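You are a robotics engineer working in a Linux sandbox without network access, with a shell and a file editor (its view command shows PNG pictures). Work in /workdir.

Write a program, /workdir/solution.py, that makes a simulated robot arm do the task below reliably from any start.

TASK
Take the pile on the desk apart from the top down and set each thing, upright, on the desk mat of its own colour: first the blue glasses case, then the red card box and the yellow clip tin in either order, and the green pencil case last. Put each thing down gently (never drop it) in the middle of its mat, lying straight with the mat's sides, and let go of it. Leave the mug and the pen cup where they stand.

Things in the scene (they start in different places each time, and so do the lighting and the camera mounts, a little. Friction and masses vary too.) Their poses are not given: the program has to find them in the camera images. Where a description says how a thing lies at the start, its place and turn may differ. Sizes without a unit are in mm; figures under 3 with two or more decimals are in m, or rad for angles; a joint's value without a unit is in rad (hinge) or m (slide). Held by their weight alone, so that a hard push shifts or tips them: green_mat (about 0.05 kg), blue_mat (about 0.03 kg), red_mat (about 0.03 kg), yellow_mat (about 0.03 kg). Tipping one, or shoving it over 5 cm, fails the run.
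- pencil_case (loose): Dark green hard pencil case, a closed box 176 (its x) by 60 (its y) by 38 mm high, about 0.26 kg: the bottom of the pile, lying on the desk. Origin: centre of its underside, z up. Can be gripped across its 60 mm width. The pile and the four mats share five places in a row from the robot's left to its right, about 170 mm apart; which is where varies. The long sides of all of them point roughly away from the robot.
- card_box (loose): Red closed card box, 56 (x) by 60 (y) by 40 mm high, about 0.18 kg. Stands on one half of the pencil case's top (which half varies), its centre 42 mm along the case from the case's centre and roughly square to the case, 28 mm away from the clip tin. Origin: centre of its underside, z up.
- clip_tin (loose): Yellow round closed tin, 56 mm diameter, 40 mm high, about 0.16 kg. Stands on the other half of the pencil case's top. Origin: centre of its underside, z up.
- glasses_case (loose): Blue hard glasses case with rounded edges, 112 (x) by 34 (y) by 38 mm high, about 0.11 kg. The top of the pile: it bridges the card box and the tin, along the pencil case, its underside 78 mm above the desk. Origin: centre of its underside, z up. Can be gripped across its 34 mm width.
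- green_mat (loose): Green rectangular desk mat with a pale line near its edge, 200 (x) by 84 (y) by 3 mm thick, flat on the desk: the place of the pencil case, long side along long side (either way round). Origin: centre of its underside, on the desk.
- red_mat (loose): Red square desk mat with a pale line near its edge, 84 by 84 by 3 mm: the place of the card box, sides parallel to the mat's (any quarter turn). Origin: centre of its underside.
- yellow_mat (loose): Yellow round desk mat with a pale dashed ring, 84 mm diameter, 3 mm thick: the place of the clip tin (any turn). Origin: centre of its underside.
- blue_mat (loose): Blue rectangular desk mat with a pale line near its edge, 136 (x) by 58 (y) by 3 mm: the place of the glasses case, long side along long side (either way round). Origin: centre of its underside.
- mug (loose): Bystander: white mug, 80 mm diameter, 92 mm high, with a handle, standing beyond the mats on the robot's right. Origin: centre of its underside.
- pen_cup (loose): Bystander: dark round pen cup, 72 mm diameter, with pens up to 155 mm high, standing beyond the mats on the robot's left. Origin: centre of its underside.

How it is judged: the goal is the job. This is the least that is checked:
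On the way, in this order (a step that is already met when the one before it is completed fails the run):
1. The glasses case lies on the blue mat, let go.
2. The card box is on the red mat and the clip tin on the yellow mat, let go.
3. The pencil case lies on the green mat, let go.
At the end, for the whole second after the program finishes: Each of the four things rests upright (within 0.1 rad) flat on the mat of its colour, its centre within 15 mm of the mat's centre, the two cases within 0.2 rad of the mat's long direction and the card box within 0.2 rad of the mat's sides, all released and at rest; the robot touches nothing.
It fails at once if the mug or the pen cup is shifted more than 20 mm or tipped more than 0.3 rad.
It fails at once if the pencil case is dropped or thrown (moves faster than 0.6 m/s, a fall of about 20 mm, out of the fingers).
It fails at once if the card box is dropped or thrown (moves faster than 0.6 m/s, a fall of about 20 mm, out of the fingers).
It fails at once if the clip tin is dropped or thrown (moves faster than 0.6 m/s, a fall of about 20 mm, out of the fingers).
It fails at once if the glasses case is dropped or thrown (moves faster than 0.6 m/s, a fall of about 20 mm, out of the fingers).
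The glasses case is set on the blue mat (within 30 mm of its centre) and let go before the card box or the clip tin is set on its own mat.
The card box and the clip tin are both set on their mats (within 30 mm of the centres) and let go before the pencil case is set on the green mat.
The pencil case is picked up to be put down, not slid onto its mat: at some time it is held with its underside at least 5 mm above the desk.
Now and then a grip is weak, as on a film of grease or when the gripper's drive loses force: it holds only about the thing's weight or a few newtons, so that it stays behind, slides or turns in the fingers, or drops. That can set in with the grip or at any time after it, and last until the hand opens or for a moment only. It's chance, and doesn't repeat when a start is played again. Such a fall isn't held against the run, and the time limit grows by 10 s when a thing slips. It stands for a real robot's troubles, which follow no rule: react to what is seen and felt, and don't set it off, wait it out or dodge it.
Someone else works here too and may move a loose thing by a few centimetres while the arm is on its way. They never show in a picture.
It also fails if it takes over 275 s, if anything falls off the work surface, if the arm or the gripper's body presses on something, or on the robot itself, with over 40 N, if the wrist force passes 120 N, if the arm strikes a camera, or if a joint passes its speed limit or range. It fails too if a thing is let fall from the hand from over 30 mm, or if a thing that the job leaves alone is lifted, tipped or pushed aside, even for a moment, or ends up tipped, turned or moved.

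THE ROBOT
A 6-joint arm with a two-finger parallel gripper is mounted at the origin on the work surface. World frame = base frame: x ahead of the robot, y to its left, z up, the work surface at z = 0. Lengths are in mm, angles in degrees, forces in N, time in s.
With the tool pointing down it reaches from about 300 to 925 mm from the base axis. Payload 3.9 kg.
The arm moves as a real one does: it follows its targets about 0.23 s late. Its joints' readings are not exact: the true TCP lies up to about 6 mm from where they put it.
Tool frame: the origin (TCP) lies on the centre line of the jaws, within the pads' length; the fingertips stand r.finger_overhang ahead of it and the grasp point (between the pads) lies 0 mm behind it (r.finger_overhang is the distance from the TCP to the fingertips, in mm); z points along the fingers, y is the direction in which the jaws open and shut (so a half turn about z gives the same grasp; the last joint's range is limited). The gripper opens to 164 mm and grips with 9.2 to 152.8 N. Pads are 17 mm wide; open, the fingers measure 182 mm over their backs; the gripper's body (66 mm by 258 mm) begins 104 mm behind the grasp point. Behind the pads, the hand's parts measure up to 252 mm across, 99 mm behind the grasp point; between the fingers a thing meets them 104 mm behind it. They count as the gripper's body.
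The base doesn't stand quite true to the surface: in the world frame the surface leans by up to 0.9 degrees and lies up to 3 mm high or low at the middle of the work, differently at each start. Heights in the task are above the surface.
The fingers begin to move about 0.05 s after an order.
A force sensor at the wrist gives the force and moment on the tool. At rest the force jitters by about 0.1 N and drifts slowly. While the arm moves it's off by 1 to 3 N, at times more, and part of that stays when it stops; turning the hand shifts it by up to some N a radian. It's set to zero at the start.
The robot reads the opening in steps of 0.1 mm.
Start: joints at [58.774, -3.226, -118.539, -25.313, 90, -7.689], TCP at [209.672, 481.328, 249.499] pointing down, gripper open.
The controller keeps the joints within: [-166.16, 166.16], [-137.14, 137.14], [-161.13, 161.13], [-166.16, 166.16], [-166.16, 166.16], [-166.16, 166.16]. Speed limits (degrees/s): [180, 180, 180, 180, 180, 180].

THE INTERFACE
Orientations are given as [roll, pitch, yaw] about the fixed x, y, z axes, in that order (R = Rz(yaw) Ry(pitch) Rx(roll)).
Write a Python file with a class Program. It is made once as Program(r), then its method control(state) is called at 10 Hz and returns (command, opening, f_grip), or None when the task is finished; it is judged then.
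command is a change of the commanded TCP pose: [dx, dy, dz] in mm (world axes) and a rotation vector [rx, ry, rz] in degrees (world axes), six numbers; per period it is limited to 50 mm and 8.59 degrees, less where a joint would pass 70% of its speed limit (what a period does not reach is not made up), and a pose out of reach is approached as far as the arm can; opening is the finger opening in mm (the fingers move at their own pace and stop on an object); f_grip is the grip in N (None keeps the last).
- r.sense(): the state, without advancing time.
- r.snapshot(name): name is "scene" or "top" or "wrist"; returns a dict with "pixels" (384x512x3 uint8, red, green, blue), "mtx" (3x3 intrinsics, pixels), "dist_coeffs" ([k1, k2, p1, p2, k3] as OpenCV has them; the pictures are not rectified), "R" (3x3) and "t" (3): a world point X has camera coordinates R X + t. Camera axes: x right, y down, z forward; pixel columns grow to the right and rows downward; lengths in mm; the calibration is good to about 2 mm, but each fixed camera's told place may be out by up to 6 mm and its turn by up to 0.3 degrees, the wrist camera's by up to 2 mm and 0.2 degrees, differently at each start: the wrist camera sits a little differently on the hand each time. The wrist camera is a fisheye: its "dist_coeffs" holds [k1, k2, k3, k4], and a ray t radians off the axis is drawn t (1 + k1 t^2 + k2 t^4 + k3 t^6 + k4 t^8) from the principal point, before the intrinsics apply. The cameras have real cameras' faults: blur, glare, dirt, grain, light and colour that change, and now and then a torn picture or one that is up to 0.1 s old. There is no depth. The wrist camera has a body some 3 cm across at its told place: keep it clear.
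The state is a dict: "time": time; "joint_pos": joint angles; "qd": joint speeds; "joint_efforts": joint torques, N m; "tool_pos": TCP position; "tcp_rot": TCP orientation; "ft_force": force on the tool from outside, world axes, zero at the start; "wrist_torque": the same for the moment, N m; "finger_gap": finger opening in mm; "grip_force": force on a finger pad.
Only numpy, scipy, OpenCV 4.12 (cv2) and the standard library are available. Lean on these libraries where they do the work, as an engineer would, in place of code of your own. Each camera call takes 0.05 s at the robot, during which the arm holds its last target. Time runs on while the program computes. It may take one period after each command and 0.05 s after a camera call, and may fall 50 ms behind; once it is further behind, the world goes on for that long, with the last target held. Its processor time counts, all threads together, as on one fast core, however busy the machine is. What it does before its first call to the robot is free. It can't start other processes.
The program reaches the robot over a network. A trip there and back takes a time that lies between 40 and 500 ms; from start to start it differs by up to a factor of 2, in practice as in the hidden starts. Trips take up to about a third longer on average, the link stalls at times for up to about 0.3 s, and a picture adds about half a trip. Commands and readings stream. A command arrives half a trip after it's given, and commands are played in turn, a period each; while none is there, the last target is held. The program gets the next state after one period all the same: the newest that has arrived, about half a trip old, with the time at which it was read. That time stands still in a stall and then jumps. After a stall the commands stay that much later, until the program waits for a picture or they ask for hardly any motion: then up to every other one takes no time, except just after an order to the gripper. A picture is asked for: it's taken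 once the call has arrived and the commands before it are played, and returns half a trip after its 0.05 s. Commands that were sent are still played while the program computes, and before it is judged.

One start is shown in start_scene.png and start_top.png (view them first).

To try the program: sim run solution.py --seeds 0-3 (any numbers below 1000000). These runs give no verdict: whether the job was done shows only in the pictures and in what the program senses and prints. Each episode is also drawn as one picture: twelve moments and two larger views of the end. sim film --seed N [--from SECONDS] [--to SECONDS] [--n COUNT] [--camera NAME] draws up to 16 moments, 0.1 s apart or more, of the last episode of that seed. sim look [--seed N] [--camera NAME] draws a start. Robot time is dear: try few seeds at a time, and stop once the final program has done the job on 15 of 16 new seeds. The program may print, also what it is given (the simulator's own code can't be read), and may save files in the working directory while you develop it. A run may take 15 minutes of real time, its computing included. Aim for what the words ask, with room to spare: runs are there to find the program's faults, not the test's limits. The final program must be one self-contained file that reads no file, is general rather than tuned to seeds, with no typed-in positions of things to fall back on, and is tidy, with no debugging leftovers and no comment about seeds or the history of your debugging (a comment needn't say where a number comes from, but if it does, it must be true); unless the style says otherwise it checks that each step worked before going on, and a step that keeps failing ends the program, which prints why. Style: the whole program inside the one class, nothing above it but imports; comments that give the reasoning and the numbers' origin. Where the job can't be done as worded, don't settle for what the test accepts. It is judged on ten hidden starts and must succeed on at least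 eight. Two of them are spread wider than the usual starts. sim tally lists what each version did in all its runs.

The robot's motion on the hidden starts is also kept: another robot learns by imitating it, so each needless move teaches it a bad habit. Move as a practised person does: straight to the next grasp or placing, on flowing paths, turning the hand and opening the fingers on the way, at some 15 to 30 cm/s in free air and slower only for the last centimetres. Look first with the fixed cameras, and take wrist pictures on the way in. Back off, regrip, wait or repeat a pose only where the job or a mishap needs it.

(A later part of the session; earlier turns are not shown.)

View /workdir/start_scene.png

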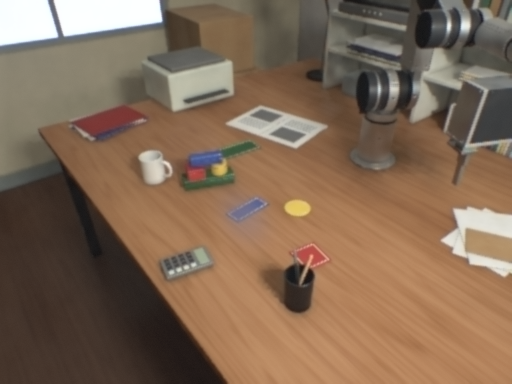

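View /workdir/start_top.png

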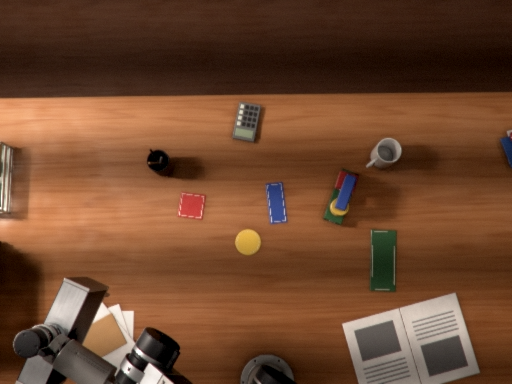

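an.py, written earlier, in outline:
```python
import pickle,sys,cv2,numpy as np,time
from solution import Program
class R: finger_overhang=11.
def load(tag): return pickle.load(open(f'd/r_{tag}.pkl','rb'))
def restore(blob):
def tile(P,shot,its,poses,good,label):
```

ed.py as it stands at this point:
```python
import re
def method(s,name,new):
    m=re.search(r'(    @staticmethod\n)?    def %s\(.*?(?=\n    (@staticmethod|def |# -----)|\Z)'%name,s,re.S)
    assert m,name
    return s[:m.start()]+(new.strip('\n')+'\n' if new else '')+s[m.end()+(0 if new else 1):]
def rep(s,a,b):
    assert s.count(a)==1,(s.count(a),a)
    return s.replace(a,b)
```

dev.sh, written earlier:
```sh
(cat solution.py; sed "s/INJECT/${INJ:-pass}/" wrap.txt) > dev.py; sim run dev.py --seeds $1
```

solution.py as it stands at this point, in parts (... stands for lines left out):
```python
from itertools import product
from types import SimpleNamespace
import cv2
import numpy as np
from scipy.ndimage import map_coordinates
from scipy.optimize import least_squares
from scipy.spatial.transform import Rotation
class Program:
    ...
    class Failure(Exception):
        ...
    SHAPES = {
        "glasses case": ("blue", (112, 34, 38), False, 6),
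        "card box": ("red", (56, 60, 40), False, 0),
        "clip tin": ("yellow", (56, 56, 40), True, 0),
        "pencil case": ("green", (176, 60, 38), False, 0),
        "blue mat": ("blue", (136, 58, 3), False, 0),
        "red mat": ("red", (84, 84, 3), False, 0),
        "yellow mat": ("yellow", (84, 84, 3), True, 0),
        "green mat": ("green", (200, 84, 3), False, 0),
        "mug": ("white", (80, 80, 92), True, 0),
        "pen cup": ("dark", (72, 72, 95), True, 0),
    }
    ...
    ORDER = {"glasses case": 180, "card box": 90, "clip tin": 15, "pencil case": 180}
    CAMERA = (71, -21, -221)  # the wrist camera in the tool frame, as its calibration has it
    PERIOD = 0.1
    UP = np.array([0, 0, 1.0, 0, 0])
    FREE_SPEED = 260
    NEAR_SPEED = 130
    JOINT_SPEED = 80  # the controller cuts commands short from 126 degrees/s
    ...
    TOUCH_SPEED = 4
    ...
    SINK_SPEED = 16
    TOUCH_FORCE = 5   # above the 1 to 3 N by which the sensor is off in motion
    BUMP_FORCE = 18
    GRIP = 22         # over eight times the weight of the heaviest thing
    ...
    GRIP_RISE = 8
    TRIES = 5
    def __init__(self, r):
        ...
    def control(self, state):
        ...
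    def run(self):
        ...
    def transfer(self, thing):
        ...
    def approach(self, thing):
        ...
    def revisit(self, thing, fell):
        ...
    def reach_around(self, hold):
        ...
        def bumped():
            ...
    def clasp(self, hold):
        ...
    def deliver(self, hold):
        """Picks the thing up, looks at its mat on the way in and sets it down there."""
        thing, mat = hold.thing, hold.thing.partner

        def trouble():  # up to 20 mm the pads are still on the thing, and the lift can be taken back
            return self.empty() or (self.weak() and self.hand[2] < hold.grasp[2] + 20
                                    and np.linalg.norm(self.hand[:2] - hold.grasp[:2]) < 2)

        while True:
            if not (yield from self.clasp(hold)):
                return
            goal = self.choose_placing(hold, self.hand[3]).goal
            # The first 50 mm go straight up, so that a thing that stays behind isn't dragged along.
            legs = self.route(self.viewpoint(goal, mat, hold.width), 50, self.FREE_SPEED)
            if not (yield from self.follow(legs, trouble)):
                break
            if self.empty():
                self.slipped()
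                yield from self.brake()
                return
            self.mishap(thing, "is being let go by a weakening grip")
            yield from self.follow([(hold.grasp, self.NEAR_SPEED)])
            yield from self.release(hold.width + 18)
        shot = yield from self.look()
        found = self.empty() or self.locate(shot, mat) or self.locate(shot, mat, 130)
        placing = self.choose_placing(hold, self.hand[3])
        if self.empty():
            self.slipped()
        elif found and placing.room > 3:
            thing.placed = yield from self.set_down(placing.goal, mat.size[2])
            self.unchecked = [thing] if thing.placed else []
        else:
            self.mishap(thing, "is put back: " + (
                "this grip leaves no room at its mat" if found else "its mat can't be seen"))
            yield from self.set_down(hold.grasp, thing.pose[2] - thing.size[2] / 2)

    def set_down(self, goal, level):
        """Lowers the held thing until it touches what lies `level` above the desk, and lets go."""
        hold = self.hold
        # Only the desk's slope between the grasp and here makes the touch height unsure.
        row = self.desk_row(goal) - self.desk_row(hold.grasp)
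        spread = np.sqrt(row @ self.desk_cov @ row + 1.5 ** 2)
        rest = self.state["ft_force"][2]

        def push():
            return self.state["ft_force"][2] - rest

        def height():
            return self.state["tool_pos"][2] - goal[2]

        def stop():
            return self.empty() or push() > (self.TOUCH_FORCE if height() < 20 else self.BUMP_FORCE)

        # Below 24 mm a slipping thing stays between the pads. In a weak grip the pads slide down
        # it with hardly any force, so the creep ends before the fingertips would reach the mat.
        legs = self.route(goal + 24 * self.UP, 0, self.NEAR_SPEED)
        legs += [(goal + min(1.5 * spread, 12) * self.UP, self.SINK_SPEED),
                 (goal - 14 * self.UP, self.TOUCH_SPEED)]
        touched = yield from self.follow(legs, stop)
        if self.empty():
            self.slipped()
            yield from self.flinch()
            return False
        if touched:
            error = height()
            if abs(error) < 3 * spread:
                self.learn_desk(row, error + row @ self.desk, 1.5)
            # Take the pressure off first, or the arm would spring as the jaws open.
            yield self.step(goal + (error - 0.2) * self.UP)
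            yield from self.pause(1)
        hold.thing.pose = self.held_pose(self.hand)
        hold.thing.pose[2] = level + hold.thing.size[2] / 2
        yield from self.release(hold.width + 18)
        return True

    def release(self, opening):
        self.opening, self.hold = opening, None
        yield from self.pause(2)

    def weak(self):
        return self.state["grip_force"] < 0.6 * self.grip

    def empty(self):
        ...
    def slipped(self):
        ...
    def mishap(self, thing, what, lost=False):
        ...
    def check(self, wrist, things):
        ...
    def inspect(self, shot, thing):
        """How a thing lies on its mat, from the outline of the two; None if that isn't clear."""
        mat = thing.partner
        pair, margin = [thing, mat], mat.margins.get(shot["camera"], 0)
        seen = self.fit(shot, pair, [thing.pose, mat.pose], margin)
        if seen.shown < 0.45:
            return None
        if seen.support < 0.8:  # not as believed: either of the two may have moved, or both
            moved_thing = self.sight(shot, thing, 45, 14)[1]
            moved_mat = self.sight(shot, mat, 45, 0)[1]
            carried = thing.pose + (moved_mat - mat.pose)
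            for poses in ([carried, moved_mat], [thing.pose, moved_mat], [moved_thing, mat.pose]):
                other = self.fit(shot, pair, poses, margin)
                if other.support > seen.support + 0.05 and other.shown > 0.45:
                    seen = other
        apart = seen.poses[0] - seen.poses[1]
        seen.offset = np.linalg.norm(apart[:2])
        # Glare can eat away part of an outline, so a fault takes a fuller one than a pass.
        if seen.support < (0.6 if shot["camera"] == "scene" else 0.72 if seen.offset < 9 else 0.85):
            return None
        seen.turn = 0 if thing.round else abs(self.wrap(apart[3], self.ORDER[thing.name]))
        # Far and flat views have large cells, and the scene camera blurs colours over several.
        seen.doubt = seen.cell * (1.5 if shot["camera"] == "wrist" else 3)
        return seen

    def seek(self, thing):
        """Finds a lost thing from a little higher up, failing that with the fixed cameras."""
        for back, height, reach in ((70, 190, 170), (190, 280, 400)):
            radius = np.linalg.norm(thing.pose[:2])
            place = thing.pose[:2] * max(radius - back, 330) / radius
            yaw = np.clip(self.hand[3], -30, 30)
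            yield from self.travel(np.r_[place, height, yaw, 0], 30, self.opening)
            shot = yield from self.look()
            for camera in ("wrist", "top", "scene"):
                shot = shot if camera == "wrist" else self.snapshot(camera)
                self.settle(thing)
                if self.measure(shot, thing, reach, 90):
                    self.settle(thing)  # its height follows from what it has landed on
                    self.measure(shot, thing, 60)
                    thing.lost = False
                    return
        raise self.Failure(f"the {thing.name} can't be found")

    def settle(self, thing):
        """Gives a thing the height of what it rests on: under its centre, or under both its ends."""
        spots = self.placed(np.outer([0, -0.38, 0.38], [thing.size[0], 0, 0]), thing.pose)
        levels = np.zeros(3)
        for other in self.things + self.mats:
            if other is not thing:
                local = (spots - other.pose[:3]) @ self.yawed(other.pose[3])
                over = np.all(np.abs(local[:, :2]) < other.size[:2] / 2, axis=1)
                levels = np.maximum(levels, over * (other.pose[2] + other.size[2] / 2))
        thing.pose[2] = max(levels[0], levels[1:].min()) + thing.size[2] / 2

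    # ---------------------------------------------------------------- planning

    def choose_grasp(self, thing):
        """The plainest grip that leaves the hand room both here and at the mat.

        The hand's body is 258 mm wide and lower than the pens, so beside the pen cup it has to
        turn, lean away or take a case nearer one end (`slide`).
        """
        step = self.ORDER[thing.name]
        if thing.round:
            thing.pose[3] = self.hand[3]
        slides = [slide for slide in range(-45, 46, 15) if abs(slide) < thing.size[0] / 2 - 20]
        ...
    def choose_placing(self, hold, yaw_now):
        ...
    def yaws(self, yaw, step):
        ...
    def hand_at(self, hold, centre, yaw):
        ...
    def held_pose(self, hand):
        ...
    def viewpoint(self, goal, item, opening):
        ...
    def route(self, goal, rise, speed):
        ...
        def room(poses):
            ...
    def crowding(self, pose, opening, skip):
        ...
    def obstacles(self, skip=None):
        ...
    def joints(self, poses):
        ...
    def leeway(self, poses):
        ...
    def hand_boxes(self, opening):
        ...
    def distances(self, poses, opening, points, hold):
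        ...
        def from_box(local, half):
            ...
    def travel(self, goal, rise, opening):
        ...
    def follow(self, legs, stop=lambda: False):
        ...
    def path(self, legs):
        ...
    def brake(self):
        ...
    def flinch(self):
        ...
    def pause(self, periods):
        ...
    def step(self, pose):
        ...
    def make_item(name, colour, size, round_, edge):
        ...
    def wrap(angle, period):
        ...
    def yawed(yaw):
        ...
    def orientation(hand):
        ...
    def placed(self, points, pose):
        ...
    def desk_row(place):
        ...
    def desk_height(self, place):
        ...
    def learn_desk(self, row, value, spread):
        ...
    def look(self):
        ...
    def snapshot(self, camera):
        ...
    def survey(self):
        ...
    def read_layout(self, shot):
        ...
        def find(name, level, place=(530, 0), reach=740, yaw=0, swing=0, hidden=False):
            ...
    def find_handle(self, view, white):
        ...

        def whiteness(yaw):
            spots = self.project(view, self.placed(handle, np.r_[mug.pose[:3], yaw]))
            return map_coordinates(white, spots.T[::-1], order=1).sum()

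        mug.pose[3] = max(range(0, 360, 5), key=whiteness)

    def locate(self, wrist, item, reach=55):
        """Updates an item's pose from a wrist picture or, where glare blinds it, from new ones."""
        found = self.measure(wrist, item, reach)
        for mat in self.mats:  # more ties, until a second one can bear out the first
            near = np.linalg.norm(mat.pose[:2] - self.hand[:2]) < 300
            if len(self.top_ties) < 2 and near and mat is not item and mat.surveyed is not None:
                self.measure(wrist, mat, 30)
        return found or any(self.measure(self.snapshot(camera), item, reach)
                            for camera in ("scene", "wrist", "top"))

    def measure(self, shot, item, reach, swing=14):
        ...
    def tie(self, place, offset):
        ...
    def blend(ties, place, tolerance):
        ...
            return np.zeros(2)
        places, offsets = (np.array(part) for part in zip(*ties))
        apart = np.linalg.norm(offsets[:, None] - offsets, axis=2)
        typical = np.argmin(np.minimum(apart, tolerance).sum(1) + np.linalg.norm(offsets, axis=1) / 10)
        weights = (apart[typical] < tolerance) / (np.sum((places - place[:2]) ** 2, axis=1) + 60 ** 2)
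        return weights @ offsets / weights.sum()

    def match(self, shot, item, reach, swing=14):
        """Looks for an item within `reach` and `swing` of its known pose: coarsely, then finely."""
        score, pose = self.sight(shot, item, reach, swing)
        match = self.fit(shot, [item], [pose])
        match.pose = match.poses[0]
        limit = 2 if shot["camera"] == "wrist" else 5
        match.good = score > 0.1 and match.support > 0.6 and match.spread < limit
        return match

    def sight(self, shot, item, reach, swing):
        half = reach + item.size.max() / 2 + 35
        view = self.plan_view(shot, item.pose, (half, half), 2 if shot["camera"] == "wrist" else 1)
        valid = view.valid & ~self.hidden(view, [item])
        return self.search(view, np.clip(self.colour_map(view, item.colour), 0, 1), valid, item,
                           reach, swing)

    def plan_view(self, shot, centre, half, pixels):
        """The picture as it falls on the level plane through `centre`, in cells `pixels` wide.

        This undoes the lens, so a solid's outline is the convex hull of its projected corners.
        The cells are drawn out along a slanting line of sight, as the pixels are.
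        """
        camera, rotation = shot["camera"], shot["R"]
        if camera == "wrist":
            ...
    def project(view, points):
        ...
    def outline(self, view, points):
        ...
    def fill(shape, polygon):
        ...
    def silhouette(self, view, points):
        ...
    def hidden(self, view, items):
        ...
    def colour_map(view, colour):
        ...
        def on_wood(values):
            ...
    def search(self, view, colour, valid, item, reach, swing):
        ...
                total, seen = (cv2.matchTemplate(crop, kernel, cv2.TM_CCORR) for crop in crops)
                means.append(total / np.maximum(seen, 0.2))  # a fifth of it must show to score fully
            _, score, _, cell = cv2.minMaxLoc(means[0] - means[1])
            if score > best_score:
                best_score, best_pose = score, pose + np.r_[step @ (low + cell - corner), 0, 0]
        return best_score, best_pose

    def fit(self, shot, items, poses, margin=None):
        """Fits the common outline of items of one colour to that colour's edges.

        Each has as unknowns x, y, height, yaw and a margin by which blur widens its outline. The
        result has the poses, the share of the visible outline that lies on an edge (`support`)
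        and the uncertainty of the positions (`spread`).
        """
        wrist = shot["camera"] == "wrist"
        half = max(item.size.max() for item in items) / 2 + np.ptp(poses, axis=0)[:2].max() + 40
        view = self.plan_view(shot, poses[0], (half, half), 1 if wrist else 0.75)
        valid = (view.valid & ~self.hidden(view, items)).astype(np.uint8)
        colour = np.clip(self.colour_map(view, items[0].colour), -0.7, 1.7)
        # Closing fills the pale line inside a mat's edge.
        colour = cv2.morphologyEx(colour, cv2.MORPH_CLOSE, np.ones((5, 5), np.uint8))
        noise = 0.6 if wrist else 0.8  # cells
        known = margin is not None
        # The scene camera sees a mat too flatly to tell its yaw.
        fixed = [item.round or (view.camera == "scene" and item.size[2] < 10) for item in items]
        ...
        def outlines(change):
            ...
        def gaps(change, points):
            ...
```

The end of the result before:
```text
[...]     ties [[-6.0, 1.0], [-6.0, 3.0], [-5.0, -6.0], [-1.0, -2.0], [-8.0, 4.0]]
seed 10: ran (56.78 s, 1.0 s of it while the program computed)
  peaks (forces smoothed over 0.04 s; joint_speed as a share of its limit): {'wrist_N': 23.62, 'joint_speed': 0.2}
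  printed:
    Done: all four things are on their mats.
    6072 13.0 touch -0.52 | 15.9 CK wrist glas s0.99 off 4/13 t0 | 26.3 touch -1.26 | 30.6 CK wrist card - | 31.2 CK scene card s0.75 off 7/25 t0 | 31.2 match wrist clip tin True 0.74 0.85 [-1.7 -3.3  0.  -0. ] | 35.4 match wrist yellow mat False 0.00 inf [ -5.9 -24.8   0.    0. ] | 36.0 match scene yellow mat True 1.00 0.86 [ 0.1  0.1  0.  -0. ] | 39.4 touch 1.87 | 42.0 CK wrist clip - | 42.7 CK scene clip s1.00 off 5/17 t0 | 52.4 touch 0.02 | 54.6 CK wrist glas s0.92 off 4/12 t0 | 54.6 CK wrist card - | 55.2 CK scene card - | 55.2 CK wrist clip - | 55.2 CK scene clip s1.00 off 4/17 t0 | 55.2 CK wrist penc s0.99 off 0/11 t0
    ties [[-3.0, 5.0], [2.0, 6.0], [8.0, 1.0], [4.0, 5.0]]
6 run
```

```bash
cd /workdir; sim tally; cat > t12.py <<'E'
from an import *
T=[]
for tag in sys.argv[1:]:
    o=load(tag); seen=set()
    for c in o['calls']:
        P=restore(c[-1]); sh=o['shots'][c[1]]['shot']; it=P.items[c[2]]
        if c[0]=='match' and it.colour=='yellow' and c[3]==55 and sh['camera']!='top' and (c[2],sh['camera']) not in seen:
            seen.add((c[2],sh['camera']))
            m=P.match(sh,it,c[3],c[4]); p=m.pose if m.good else it.pose; T.append(tile(P,sh,[it],[p],m.good,'%s %s %.2f'%(tag,sh['camera'],m.support)))
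            v=P.plan_view(sh,p,(70,70),.5); z=P.colour_map(v,'yellow'); T.append(np.ascontiguousarray(cv2.resize(np.dstack([np.clip(z*90+70,0,255)]*3).astype(np.uint8),(220,220)).transpose(1,0,2)[::-1,::-1]))
sheet(T)
E
python3 t12.py 1496 11399 6072 16910 2090
```

View /workdir/v.png

```text
version 1, probe.py: 2 runs, on seeds 0-1; peak wrist force 0 N, highest fall 0 mm
version 2, probe2.py: 3 runs, on seeds 0,2-3; peak wrist force 53 N, highest fall 0 mm
version 3, dev.py: 2 runs, on seeds 0-1; peak wrist force 41 N, highest fall 0 mm
version 4, dev.py: 4 runs, on seeds 1-4; peak wrist force 25 N, highest fall 14 mm
version 5, dev.py: 6 runs, on seeds 5-10; peak wrist force 40 N, highest fall 0 mm
The program as it stands hasn't run.
```

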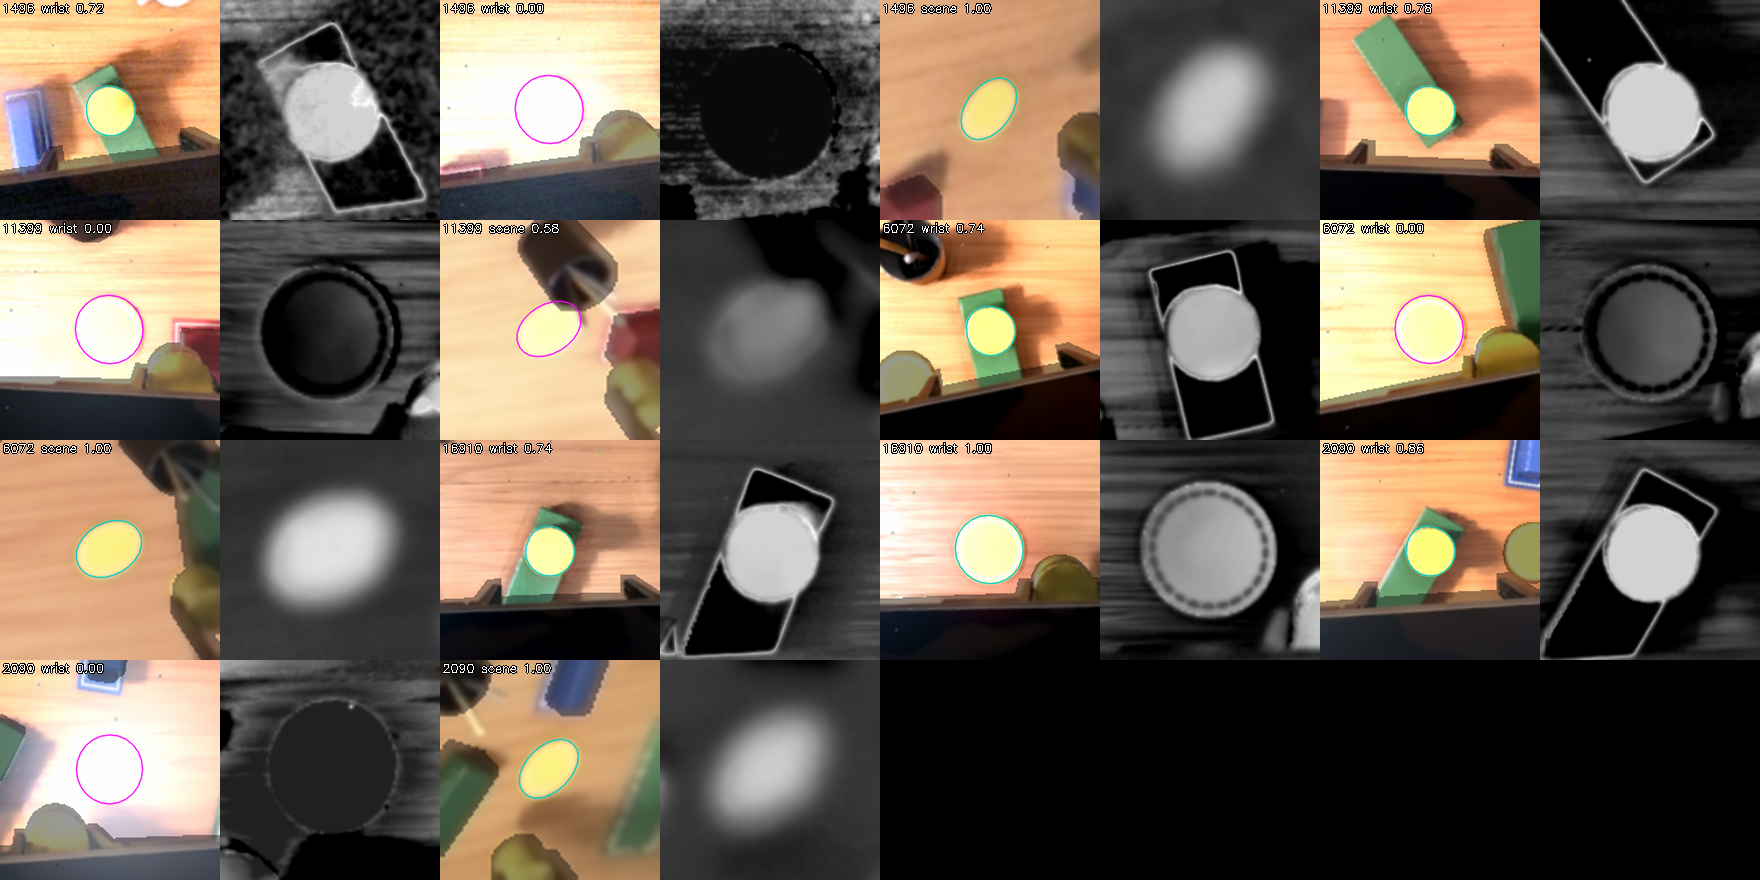

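```bash
cd /workdir; python3 - <<'E'
from ed import *
s=open('solution.py').read()
s=method(s,'match','''
    def match(self, shot, item, reach, swing=14):
        """Looks for an item within `reach` and `swing` of its known pose: coarsely, then finely.

        The wrist camera often burns an item out to white. That is a poorer mark than its colour,
        so more of the outline has to bear it out.
        """
        wrist = shot["camera"] == "wrist"
        for colour, needed in [(item.colour, 0.6), ("white", 0.8)][:1 + wrist]:
            score, pose = self.sight(shot, item, reach, swing, colour)
            match = self.fit(shot, [item], [pose], colour)
            match.pose = match.poses[0]
            if not wrist and np.linalg.norm(match.pose[:2] - item.pose[:2]) < 6:
                needed = 0.4  # it only has to confirm what is known
            match.good = score > 0.1 and match.support > needed and match.spread < (2 if wrist else 5)
            if match.good:
                break
        return match
''')
s=method(s,'sight','''
    def sight(self, shot, item, reach, swing, colour=None):
        """The coarse search around an item's known pose: (score, pose)."""
        half = reach + item.size.max() / 2 + 35
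        view = self.plan_view(shot, item.pose, (half, half), 2 if shot["camera"] == "wrist" else 1)
        likeness = np.clip(self.colour_map(view, colour or item.colour), 0, 1)
        return self.search(view, likeness, view.valid & ~self.hidden(view, [item]), item, reach, swing)
''')
s=rep(s,"def fit(self, shot, items, poses, margin=None):","def fit(self, shot, items, poses, colour=None, margin=None):")
s=rep(s,"self.colour_map(view, items[0].colour)","self.colour_map(view, colour or items[0].colour)")
s=rep(s,"[thing.pose, mat.pose], margin)","[thing.pose, mat.pose], margin=margin)")
s=rep(s,"self.fit(shot, pair, poses, margin)","self.fit(shot, pair, poses, margin=margin)")
s=rep(s,'''        return found or any(self.measure(self.snapshot(camera), item, reach)
                            for camera in ("scene", "wrist", "top"))''','''        return found or any(self.measure(self.snapshot(camera), item, reach) for camera in ("scene", "top"))''')
s=rep(s,"def locate(self, wrist, item, reach=55):","def locate(self, wrist, item, reach=60):")
s=rep(s,"where glare blinds it, from new ones.","where glare blinds it, a fixed camera.")
s=rep(s,'''        found = self.empty() or self.locate(shot, mat) or self.locate(shot, mat, 130)
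''','''        if not self.empty() and not self.locate(shot, mat):
            print(f"The {mat.name} doesn't show now; going by where it was last seen.")
''')
s=rep(s,"elif found and placing.room > 3:","elif placing.room > 3:")
s=rep(s,'''            self.mishap(thing, "is put back: " + (
                "this grip leaves no room at its mat" if found else "its mat can't be seen"))
''','''            self.mishap(thing, "is put back, as this grip leaves the hand no room at its mat")
''')
s=method(s,'set_down','''
    def set_down(self, goal, level):
        """Lowers the held thing until it touches what lies `level` above the desk, and lets go.

        False if it slips out on the way down.
        """
        hold = self.hold
        # Only the desk's slope between the grasp and here makes the height of the touch unsure.
        row = self.desk_row(goal) - self.desk_row(hold.grasp)
        spread = np.sqrt(row @ self.desk_cov @ row + 1.5 ** 2)
        rest = self.state["ft_force"][2]

        def height():
            return self.state["tool_pos"][2] - goal[2]

        def stop():
            limit = self.TOUCH_FORCE if height() < 20 else self.BUMP_FORCE
            return self.empty() or self.state["ft_force"][2] - rest > limit

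        # Below 24 mm a slipping thing stays between the pads. In a weak grip they slide down it
        # with hardly any force; the creep is long enough for the fingertips to find the desk then.
        legs = self.route(goal + 24 * self.UP, 0, self.NEAR_SPEED)
        legs += [(goal + min(1 + 1.3 * spread, 12) * self.UP, self.SINK_SPEED),
                 (goal - 35 * self.UP, self.TOUCH_SPEED)]
        if not (yield from self.follow(legs, stop)):
            raise self.Failure(f"no touch is felt under the {hold.thing.name}")
        if self.empty():
            self.slipped()
            yield from self.flinch()
            return False
        error = height()
        if abs(error) < 3 * spread:  # any more, and the thing has slid in the fingers
            self.learn_desk(row, error + row @ self.desk, 1.5)
        # The pressure is taken off first, or the arm would spring as the jaws open.
        yield self.step(goal + (error - 0.2) * self.UP)
        yield from self.pause(1)
        hold.thing.pose = self.held_pose(self.hand)
        hold.thing.pose[2] = level + hold.thing.size[2] / 2
        yield from self.release(hold.width + 18)
        return True
''')
s=method(s,'seek','''
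    def seek(self, thing):
        """Finds a lost thing from a little higher up; failing that, with the hand out of the way."""
        for back, height, reach in ((70, 190, 150), (190, 280, 400)):
            radius = np.linalg.norm(thing.pose[:2])
            place = thing.pose[:2] * max(radius - back, 340) / radius
            yield from self.travel(np.r_[place, height, np.clip(self.hand[3], -30, 30), 0], 30, self.opening)
            wrist = yield from self.look()
            for camera in ("wrist", "top", "scene"):
                shot = wrist if camera == "wrist" else self.snapshot(camera)
                if self.find_anew(shot, thing, reach):
                    thing.lost = False
                    return
        raise self.Failure(f"the {thing.name} can't be found")

    def find_anew(self, shot, thing, reach):
        """Finds a thing at any yaw and height. True if it shows clearly."""
        guess = thing.pose.copy()
        self.settle(thing)
        for reach, swing in ((reach, 90), (50, 14)):
            thing.pose = self.sight(shot, thing, reach, swing)[1]
            self.settle(thing)
        if shot["camera"] == "wrist":
            # It may have just missed an edge or just caught one. The levels of the desk and of the
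            # pile are some 40 mm apart, a tenth of the range, which the outline's size tells.
            eye, found = -shot["R"].T @ shot["t"], thing.pose
            heights = [found[2], *(np.array([0, 38, 78]) + thing.size[2] / 2)]
            poses = [np.r_[eye + (found[:3] - eye) * (eye[2] - z) / (eye[2] - found[2]), found[3]]
                     for z in heights]
            supports = np.array([self.fit(shot, [thing], [pose], margin=0).support for pose in poses])
            thing.pose = poses[np.argmax(supports + [0.2, 0, 0, 0])]
        if self.measure(shot, thing, 15, 7):
            return True
        thing.pose = guess
        return False
''')
open('solution.py','w').write(s)
w=open('wrap.txt').read().replace("m.support<.85","m.support<.7"); open('wrap.txt','w').write(w)
E
cat > t13.py <<'E'
from an import *
import glob
T=[]
for f in glob.glob('d/r_*'):
    tag=f[4:-4]; o=load(tag)
    for c in o['calls']:
        P=restore(c[-1]); sh=o['shots'][c[1]]['shot']; it=P.items[c[2]]
        if c[0]=='match' and sh['camera']=='wrist':
            f0=P.fit(sh,[it],[P.sight(sh,it,c[3],c[4])[1]])
            if f0.support>.6 and f0.spread<2: continue
            m=P.match(sh,it,c[3],c[4])
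            if m.support>.45: print(tag,it.name,m.good,'%.2f %.1f'%(m.support,m.spread),m.pose-it.pose); T.append(tile(P,sh,[it],[m.pose],m.good,'%s %.2f'%(tag,m.support)))
sheet(T)
o=load(38159)
for c in o['calls']:
    P=restore(c[-1]); sh=o['shots'][c[1]]['shot']; it=P.items[c[2]]
    if c[0]=='match' and c[3]>100: t=time.time(); print(P.find_anew(sh,it,150),it.pose,time.time()-t)
E
OMP_NUM_THREADS=1 python3 t13.py
```

View /workdir/v.png

```text
22476 blue mat False 1.00 2.2 [3.1 6.  0.  0.5]
6072 blue mat False 1.00 2.6 [4.5 1.5 0.  0.9]
6072 yellow mat True 1.00 1.3 [-1.7  2.3  0.  -0. ]
6072 yellow mat True 1.00 1.0 [-2.1  0.7  0.  -0. ]
11399 yellow mat True 1.00 1.0 [-2.9  2.7  0.   0. ]
11399 yellow mat True 1.00 1.0 [-2.6  2.7  0.   0. ]
11399 yellow mat True 1.00 1.0 [-2.9  2.7  0.   0. ]
14234 glasses case False 0.48 0.6 [-2.9  8.4  0.  -9.4]
14234 yellow mat False 1.00 2.7 [1.7 3.  0.  0. ]
14234 blue mat False 0.50 2.0 [-14.3   5.7   0.    0.5]
14234 green mat False 0.53 2.2 [-6.3  8.   0.   1.2]
14234 card box False 0.79 1.2 [-57.    6.9   0.   -2.9]
14234 yellow mat False 1.00 3.3 [0.5 0.2 0.  0. ]
14234 green mat False 0.92 2.3 [-4.9  4.6  0.   0.6]
14234 yellow mat False 1.00 3.0 [  3.1 -10.    0.   -0. ]
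14234 yellow mat True 1.00 0.6 [ 1.2 -9.2  0.   0. ]
14234 pencil case True 0.90 0.8 [ 5.6 -1.   0.   4.7]
16910 blue mat False 1.00 2.1 [ 1.5 -1.   0.   0.6]
16910 green mat False 0.93 2.2 [-0.7  2.3  0.   0.9]
True [627.7 -55.4  97.   20.6] 0.43735742568969727
```

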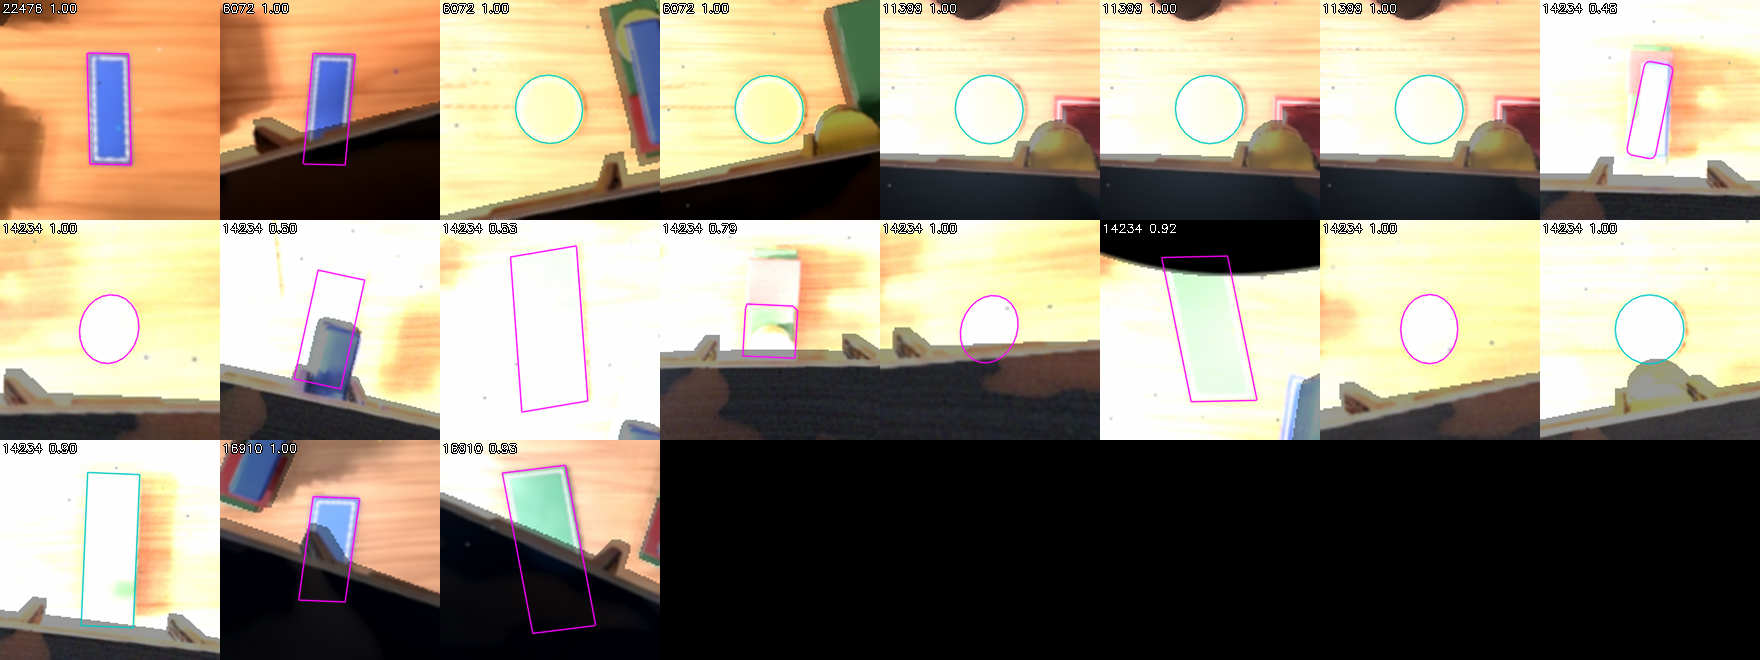

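```bash
cd /workdir; python3 - <<'E'
from ed import *
s=open('solution.py').read()
s=rep(s,'''        The wrist camera often burns an item out to white. That is a poorer mark than its colour,
        so more of the outline has to bear it out.
''','''        The wrist camera often burns an item out to white. That marks it only against the bare desk,
        and less well than its colour, so more of the outline has to bear it out.
''')
s=rep(s,'''        for colour, needed in [(item.colour, 0.6), ("white", 0.8)][:1 + wrist]:
''','''        marks = [(item.colour, 0.6)]
        if wrist and item.pose[2] - item.size[2] / 2 < 1:
            marks.append(("white", 0.85))
        for colour, needed in marks:
''')
open('solution.py','w').write(s)
w=open('wrap.txt').read()
w=w.replace("        if out is None:\n","""        if out is not None and DROP:
            d=s.__dict__.setdefault('dr',{'done':set(),'n':0,'rng':np.random.default_rng(int(abs(s.shots[0]['shot']['t'][0]*1000)))})
            if s.hold and s.hold.thing.name not in d['done']:
                th=s.hold.thing; lim=d.setdefault(th.name,d['rng'].choice(DROP)); dist=np.linalg.norm(s.hand[:2]-th.partner.pose[:2]); tot=np.linalg.norm(s.hold.grasp[:2]-th.partner.pose[:2])
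                if dist<lim*tot+3: d['done'].add(th.name); d['n']=2; d['w']=s.hold.width; s.say('INJECT',th.name,s.hand)
            if d['n']: d['n']-=1; out=(out[0],d['w']+3,out[2])
        if out is None:
""").replace("        INJECT\n","").replace("_Base = Program","_Base = Program\nDROP=INJ")
open('wrap.txt','w').write(w)
open('dev.sh','w').write('(cat solution.py; sed "s/=INJ$/=${INJ:-None}/" wrap.txt) > dev.py; sim run dev.py --seeds $1\n')
E
INJ="[0.85,0.6,0.4,0.05]" bash dev.sh 11-12
```

```text
seed 11: ran (97.01 s, 1.07 s of it while the program computed)
  peaks (forces smoothed over 0.04 s; joint_speed as a share of its limit): {'wrist_N': 58.86, 'joint_speed': 0.43}
  printed:
    9.7 s: the glasses case slipped out of the fingers.
    30.2 s: the card box slipped out of the fingers.
    49.4 s: the clip tin slipped out of the fingers.
    78.0 s: the pencil case slipped out of the fingers.
    Done: all four things are on their mats.
    35155 8.1 INJECT glasses case [521.5 -62.  109.   -9.7   0. ] | 20.7 touch 2.27 | 25.0 CK wrist glas s1.00 off 5/17 t1 | 28.6 INJECT card box [421.7  41.1 119.8 -76.6   0. ] | 40.8 touch 1.00 | 44.3 CK wrist card s1.00 off 2/13 t1 | 44.3 match wrist clip tin False 0.00 inf [ 59.5 -60.    0.    0. ] | 45.0 match scene clip tin False 0.38 2.55 [ 5.9 15.9  0.   0. ] | 45.7 match top clip tin True 0.96 2.92 [ 6.7 15.1  0.   0. ] | 48.5 INJECT clip tin [541.8 173.3 110.  -97.7   0. ] | 66.2 touch -0.13 | 69.9 CK wrist clip - | 70.6 CK scene clip s1.00 off 3/22 t0 | 70.6 match wrist pencil case False 0.99 2.02 [-6.6  1.4  0.   4.6] | 71.4 match scene pencil case True 0.96 1.02 [-4.  -0.7  0.   4.9] | 71.4 grasp pencil case [496.8 249.4  24.9 -44.1 -15. ] 0 116.00 2.02 | 77.1 INJECT pencil case [528.1  83.7  54.7  -9.1 -15. ] | 83.9 CK wrist penc s0.95 off 15/12 t2 | 92.4 touch 0.77 | 94.7 CK wrist glas s0.98 off 2/14 t2 | 94.7 CK wrist card - | 95.4 CK scene card s0.91 off 11/23 t3 | 95.4 CK wrist clip s1.00 off 4/12 t0 |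 95.4 CK wrist penc s0.96 off 1/11 t0
    ties [[7.0, 7.0], [8.0, 11.0], [11.0, 4.0], [8.0, 2.0], [9.0, 5.0]]
seed 12: ran (98.42 s, 0.92 s of it while the program computed)
  peaks (forces smoothed over 0.04 s; joint_speed as a share of its limit): {'wrist_N': 80.23, 'joint_speed': 0.44}
  printed:
    11.5 s: the glasses case slipped out of the fingers.
    34.7 s: the card box slipped out of the fingers.
    40.9 s: the card box slipped out of the fingers.
    58.9 s: the clip tin is being let go by a weakening grip.
    62.5 s: the clip tin slipped out of the fingers.
    82.8 s: the pencil case slipped out of the fingers.
    Done: all four things are on their mats.
    11644 10.6 INJECT glasses case [451.8 257.1  56.8   1.7   0. ] | 17.4 CK wrist glas s0.83 off 8/12 t1 | 26.0 touch 0.36 | 29.0 CK wrist glas s0.99 off 2/12 t1 | 33.8 INJECT card box [518.4 206.8  99.7  -1.2   0. ] | 53.0 touch 1.11 | 55.7 CK wrist card - | 56.5 CK scene card s0.83 off 11/18 t2 | 61.6 INJECT clip tin [541.7 -88.7 105.4 -92.6   0. ] | 73.9 touch 3.57 | 77.8 CK wrist clip s0.98 off 10/16 t0 | 81.4 INJECT pencil case [ 451.4 -101.5   94.    -7.7    0. ] | 93.5 touch 1.00 | 95.9 CK wrist glas - | 96.7 CK scene glas s0.90 off 3/19 t1 | 96.7 CK wrist card s0.72 off 5/15 t3 | 96.7 CK wrist clip s1.00 off 5/12 t0 | 96.7 CK wrist penc s0.90 off 2/11 t0
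    ties [[-1.0, 1.0], [-2.0, 2.0], [-5.0, 3.0], [4.0, -2.0], [4.0, -1.0]]
seed 11 drawn, picture: /workdir/pics/film_19_11.png
seed 12 drawn, picture: /workdir/pics/film_19_12.png
2 run
```

View /workdir/pics/film_19_11.png

View /workdir/pics/film_19_12.png

```bash
cd /workdir; cat > t14.py <<'E'
from an import *
T=[]
for tag in sys.argv[1:]:
    o=load(tag); L=o['log']; last=None
    for i,(st,h,op,hd) in enumerate(L):
        if hd!=last and hd: print('  %.1f grip %s gap %.1f'%(st['time'],hd,st['finger_gap']),h)
        last=hd
        if np.linalg.norm(st['ft_force'])>35: print('%.1f F'%st['time'],st['ft_force'],h,st['tool_pos'],'%.1f'%st['finger_gap'],op)
    for s in o['shots']:
        if s['shot']['camera']=='wrist':
            im=s['shot']['pixels'][30:230,130:390].copy(); cv2.putText(im,'%s %.1f'%(tag,s['state']['time']),(2,12),0,.45,(0,255,255)); T.append(im)
sheet(T,7)
E
python3 t14.py 35155 11644
```

View /workdir/v.png

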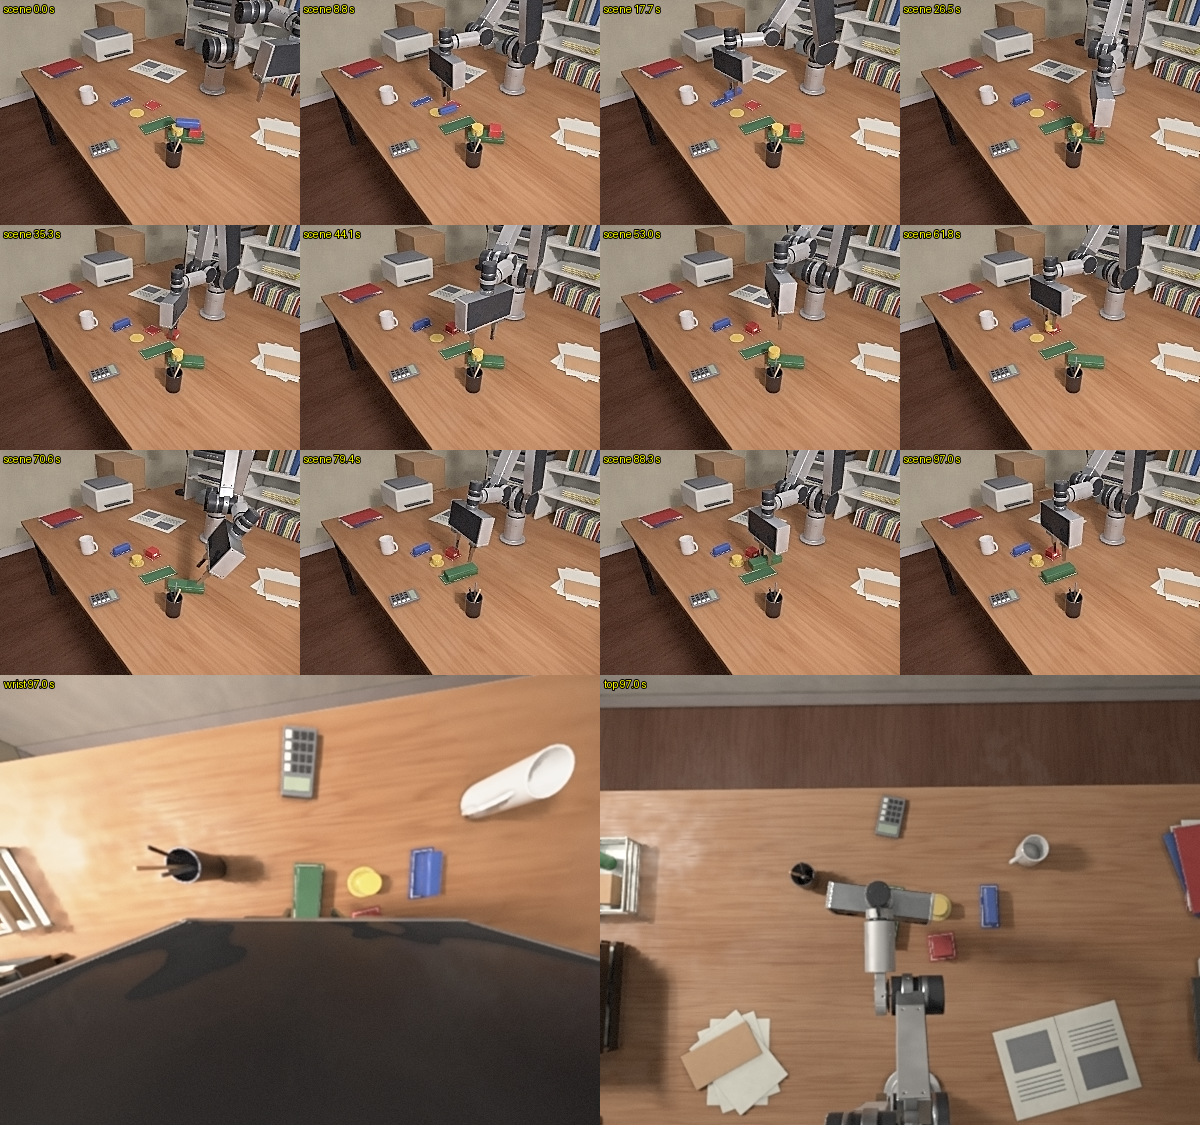

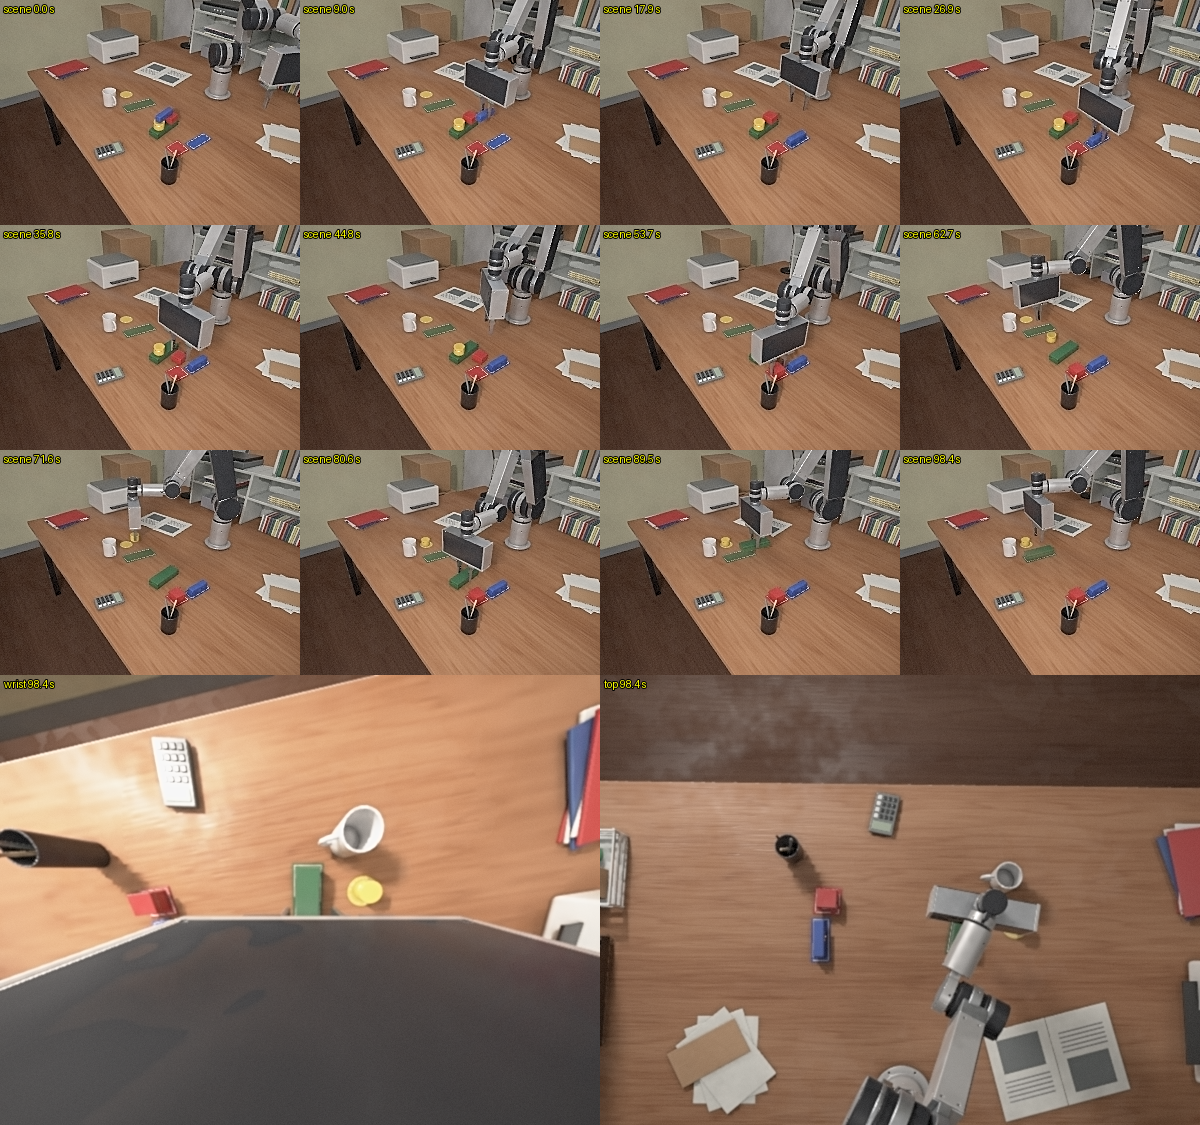

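```text
  6.5 grip glasses case gap 34.6 [492.8 249.3 106.1 -45.2   0. ]
  14.8 grip glasses case gap 36.1 [504.  -35.7  28.1   4.5   0. ]
  27.2 grip card box gap 60.8 [465.7 277.7  65.1 -46.    0. ]
  35.2 grip card box gap 60.6 [390.   37.7  28.5 -67.5   0. ]
  47.9 grip clip tin gap 55.1 [532.  228.3  65.2 -97.7   0. ]
  59.6 grip clip tin gap 55.6 [532.7 203.7  65.4   0.    0. ]
  73.8 grip pencil case gap 60.2 [496.8 249.4  26.  -44.1 -15. ]
78.3 F [-7.3  2.5 38.1] [531.7  80.7  63.1  -9.1 -15. ] [535.7  82.3  51.7] 1.6 116.0
78.4 F [-9.5  1.9 49.2] [531.1  80.6  71.8  -9.1 -14.9] [537.   82.1  51.5] 0.6 116.0
78.5 F [-11.1   1.8  59.7] [528.6  80.4  83.9  -9.1 -14.4] [538.3  82.   51.4] 0.5 116.0
  87.0 grip pencil case gap 60.1 [519.9  87.6  30.4 -11.3   0. ]
  7.4 grip glasses case gap 33.8 [537.3  87.7 106.1  13.2   0. ]
11.8 F [-10.5  -4.6  43.9] [454.  263.7  65.7   1.7   0. ] [457.8 264.8  52.6] 0.5 90.0
11.9 F [-13.9  -6.2  58.6] [453.3 263.2  74.8   1.7   0. ] [459.4 265.7  52.5] 0.5 90.0
12.0 F [-17.4  -6.9  73.6] [449.9 260.8  88.6   1.7   0. ] [460.9 266.5  52.4] 0.5 90.0
12.1 F [-17.1  -7.2  74.3] [442.5 255.7 105.8   1.7   0. ] [462.  267.1  52.5] 1.2 90.0
  20.4 grip glasses case gap 33.8 [463.9 254.4  31.1  -0.1   0. ]
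  31.2 grip card box gap 59.9 [491.4  83.2  67.1  13.3   0. ]
  39.9 grip card box gap 55.9 [503.5 172.   29.1 -78.9   0. ]
  46.7 grip card box gap 55.9 [496.6 169.9  29.1 -78.2   0. ]
  58.8 grip clip tin gap 55.7 [577.9  93.4  67.4 -92.6   0. ]
  60.5 grip clip tin gap 55.7 [577.9  93.4  67.4 -92.6   0. ]
  68.0 grip clip tin gap 55.7 [512.6 -56.2  28.9 -30.    0. ]
  80.2 grip pencil case gap 59.9 [536.   88.5  27.5  11.2   0. ]
  87.8 grip pencil case gap 59.9 [466.4 -62.9  28.3  -4.9   0. ]
```

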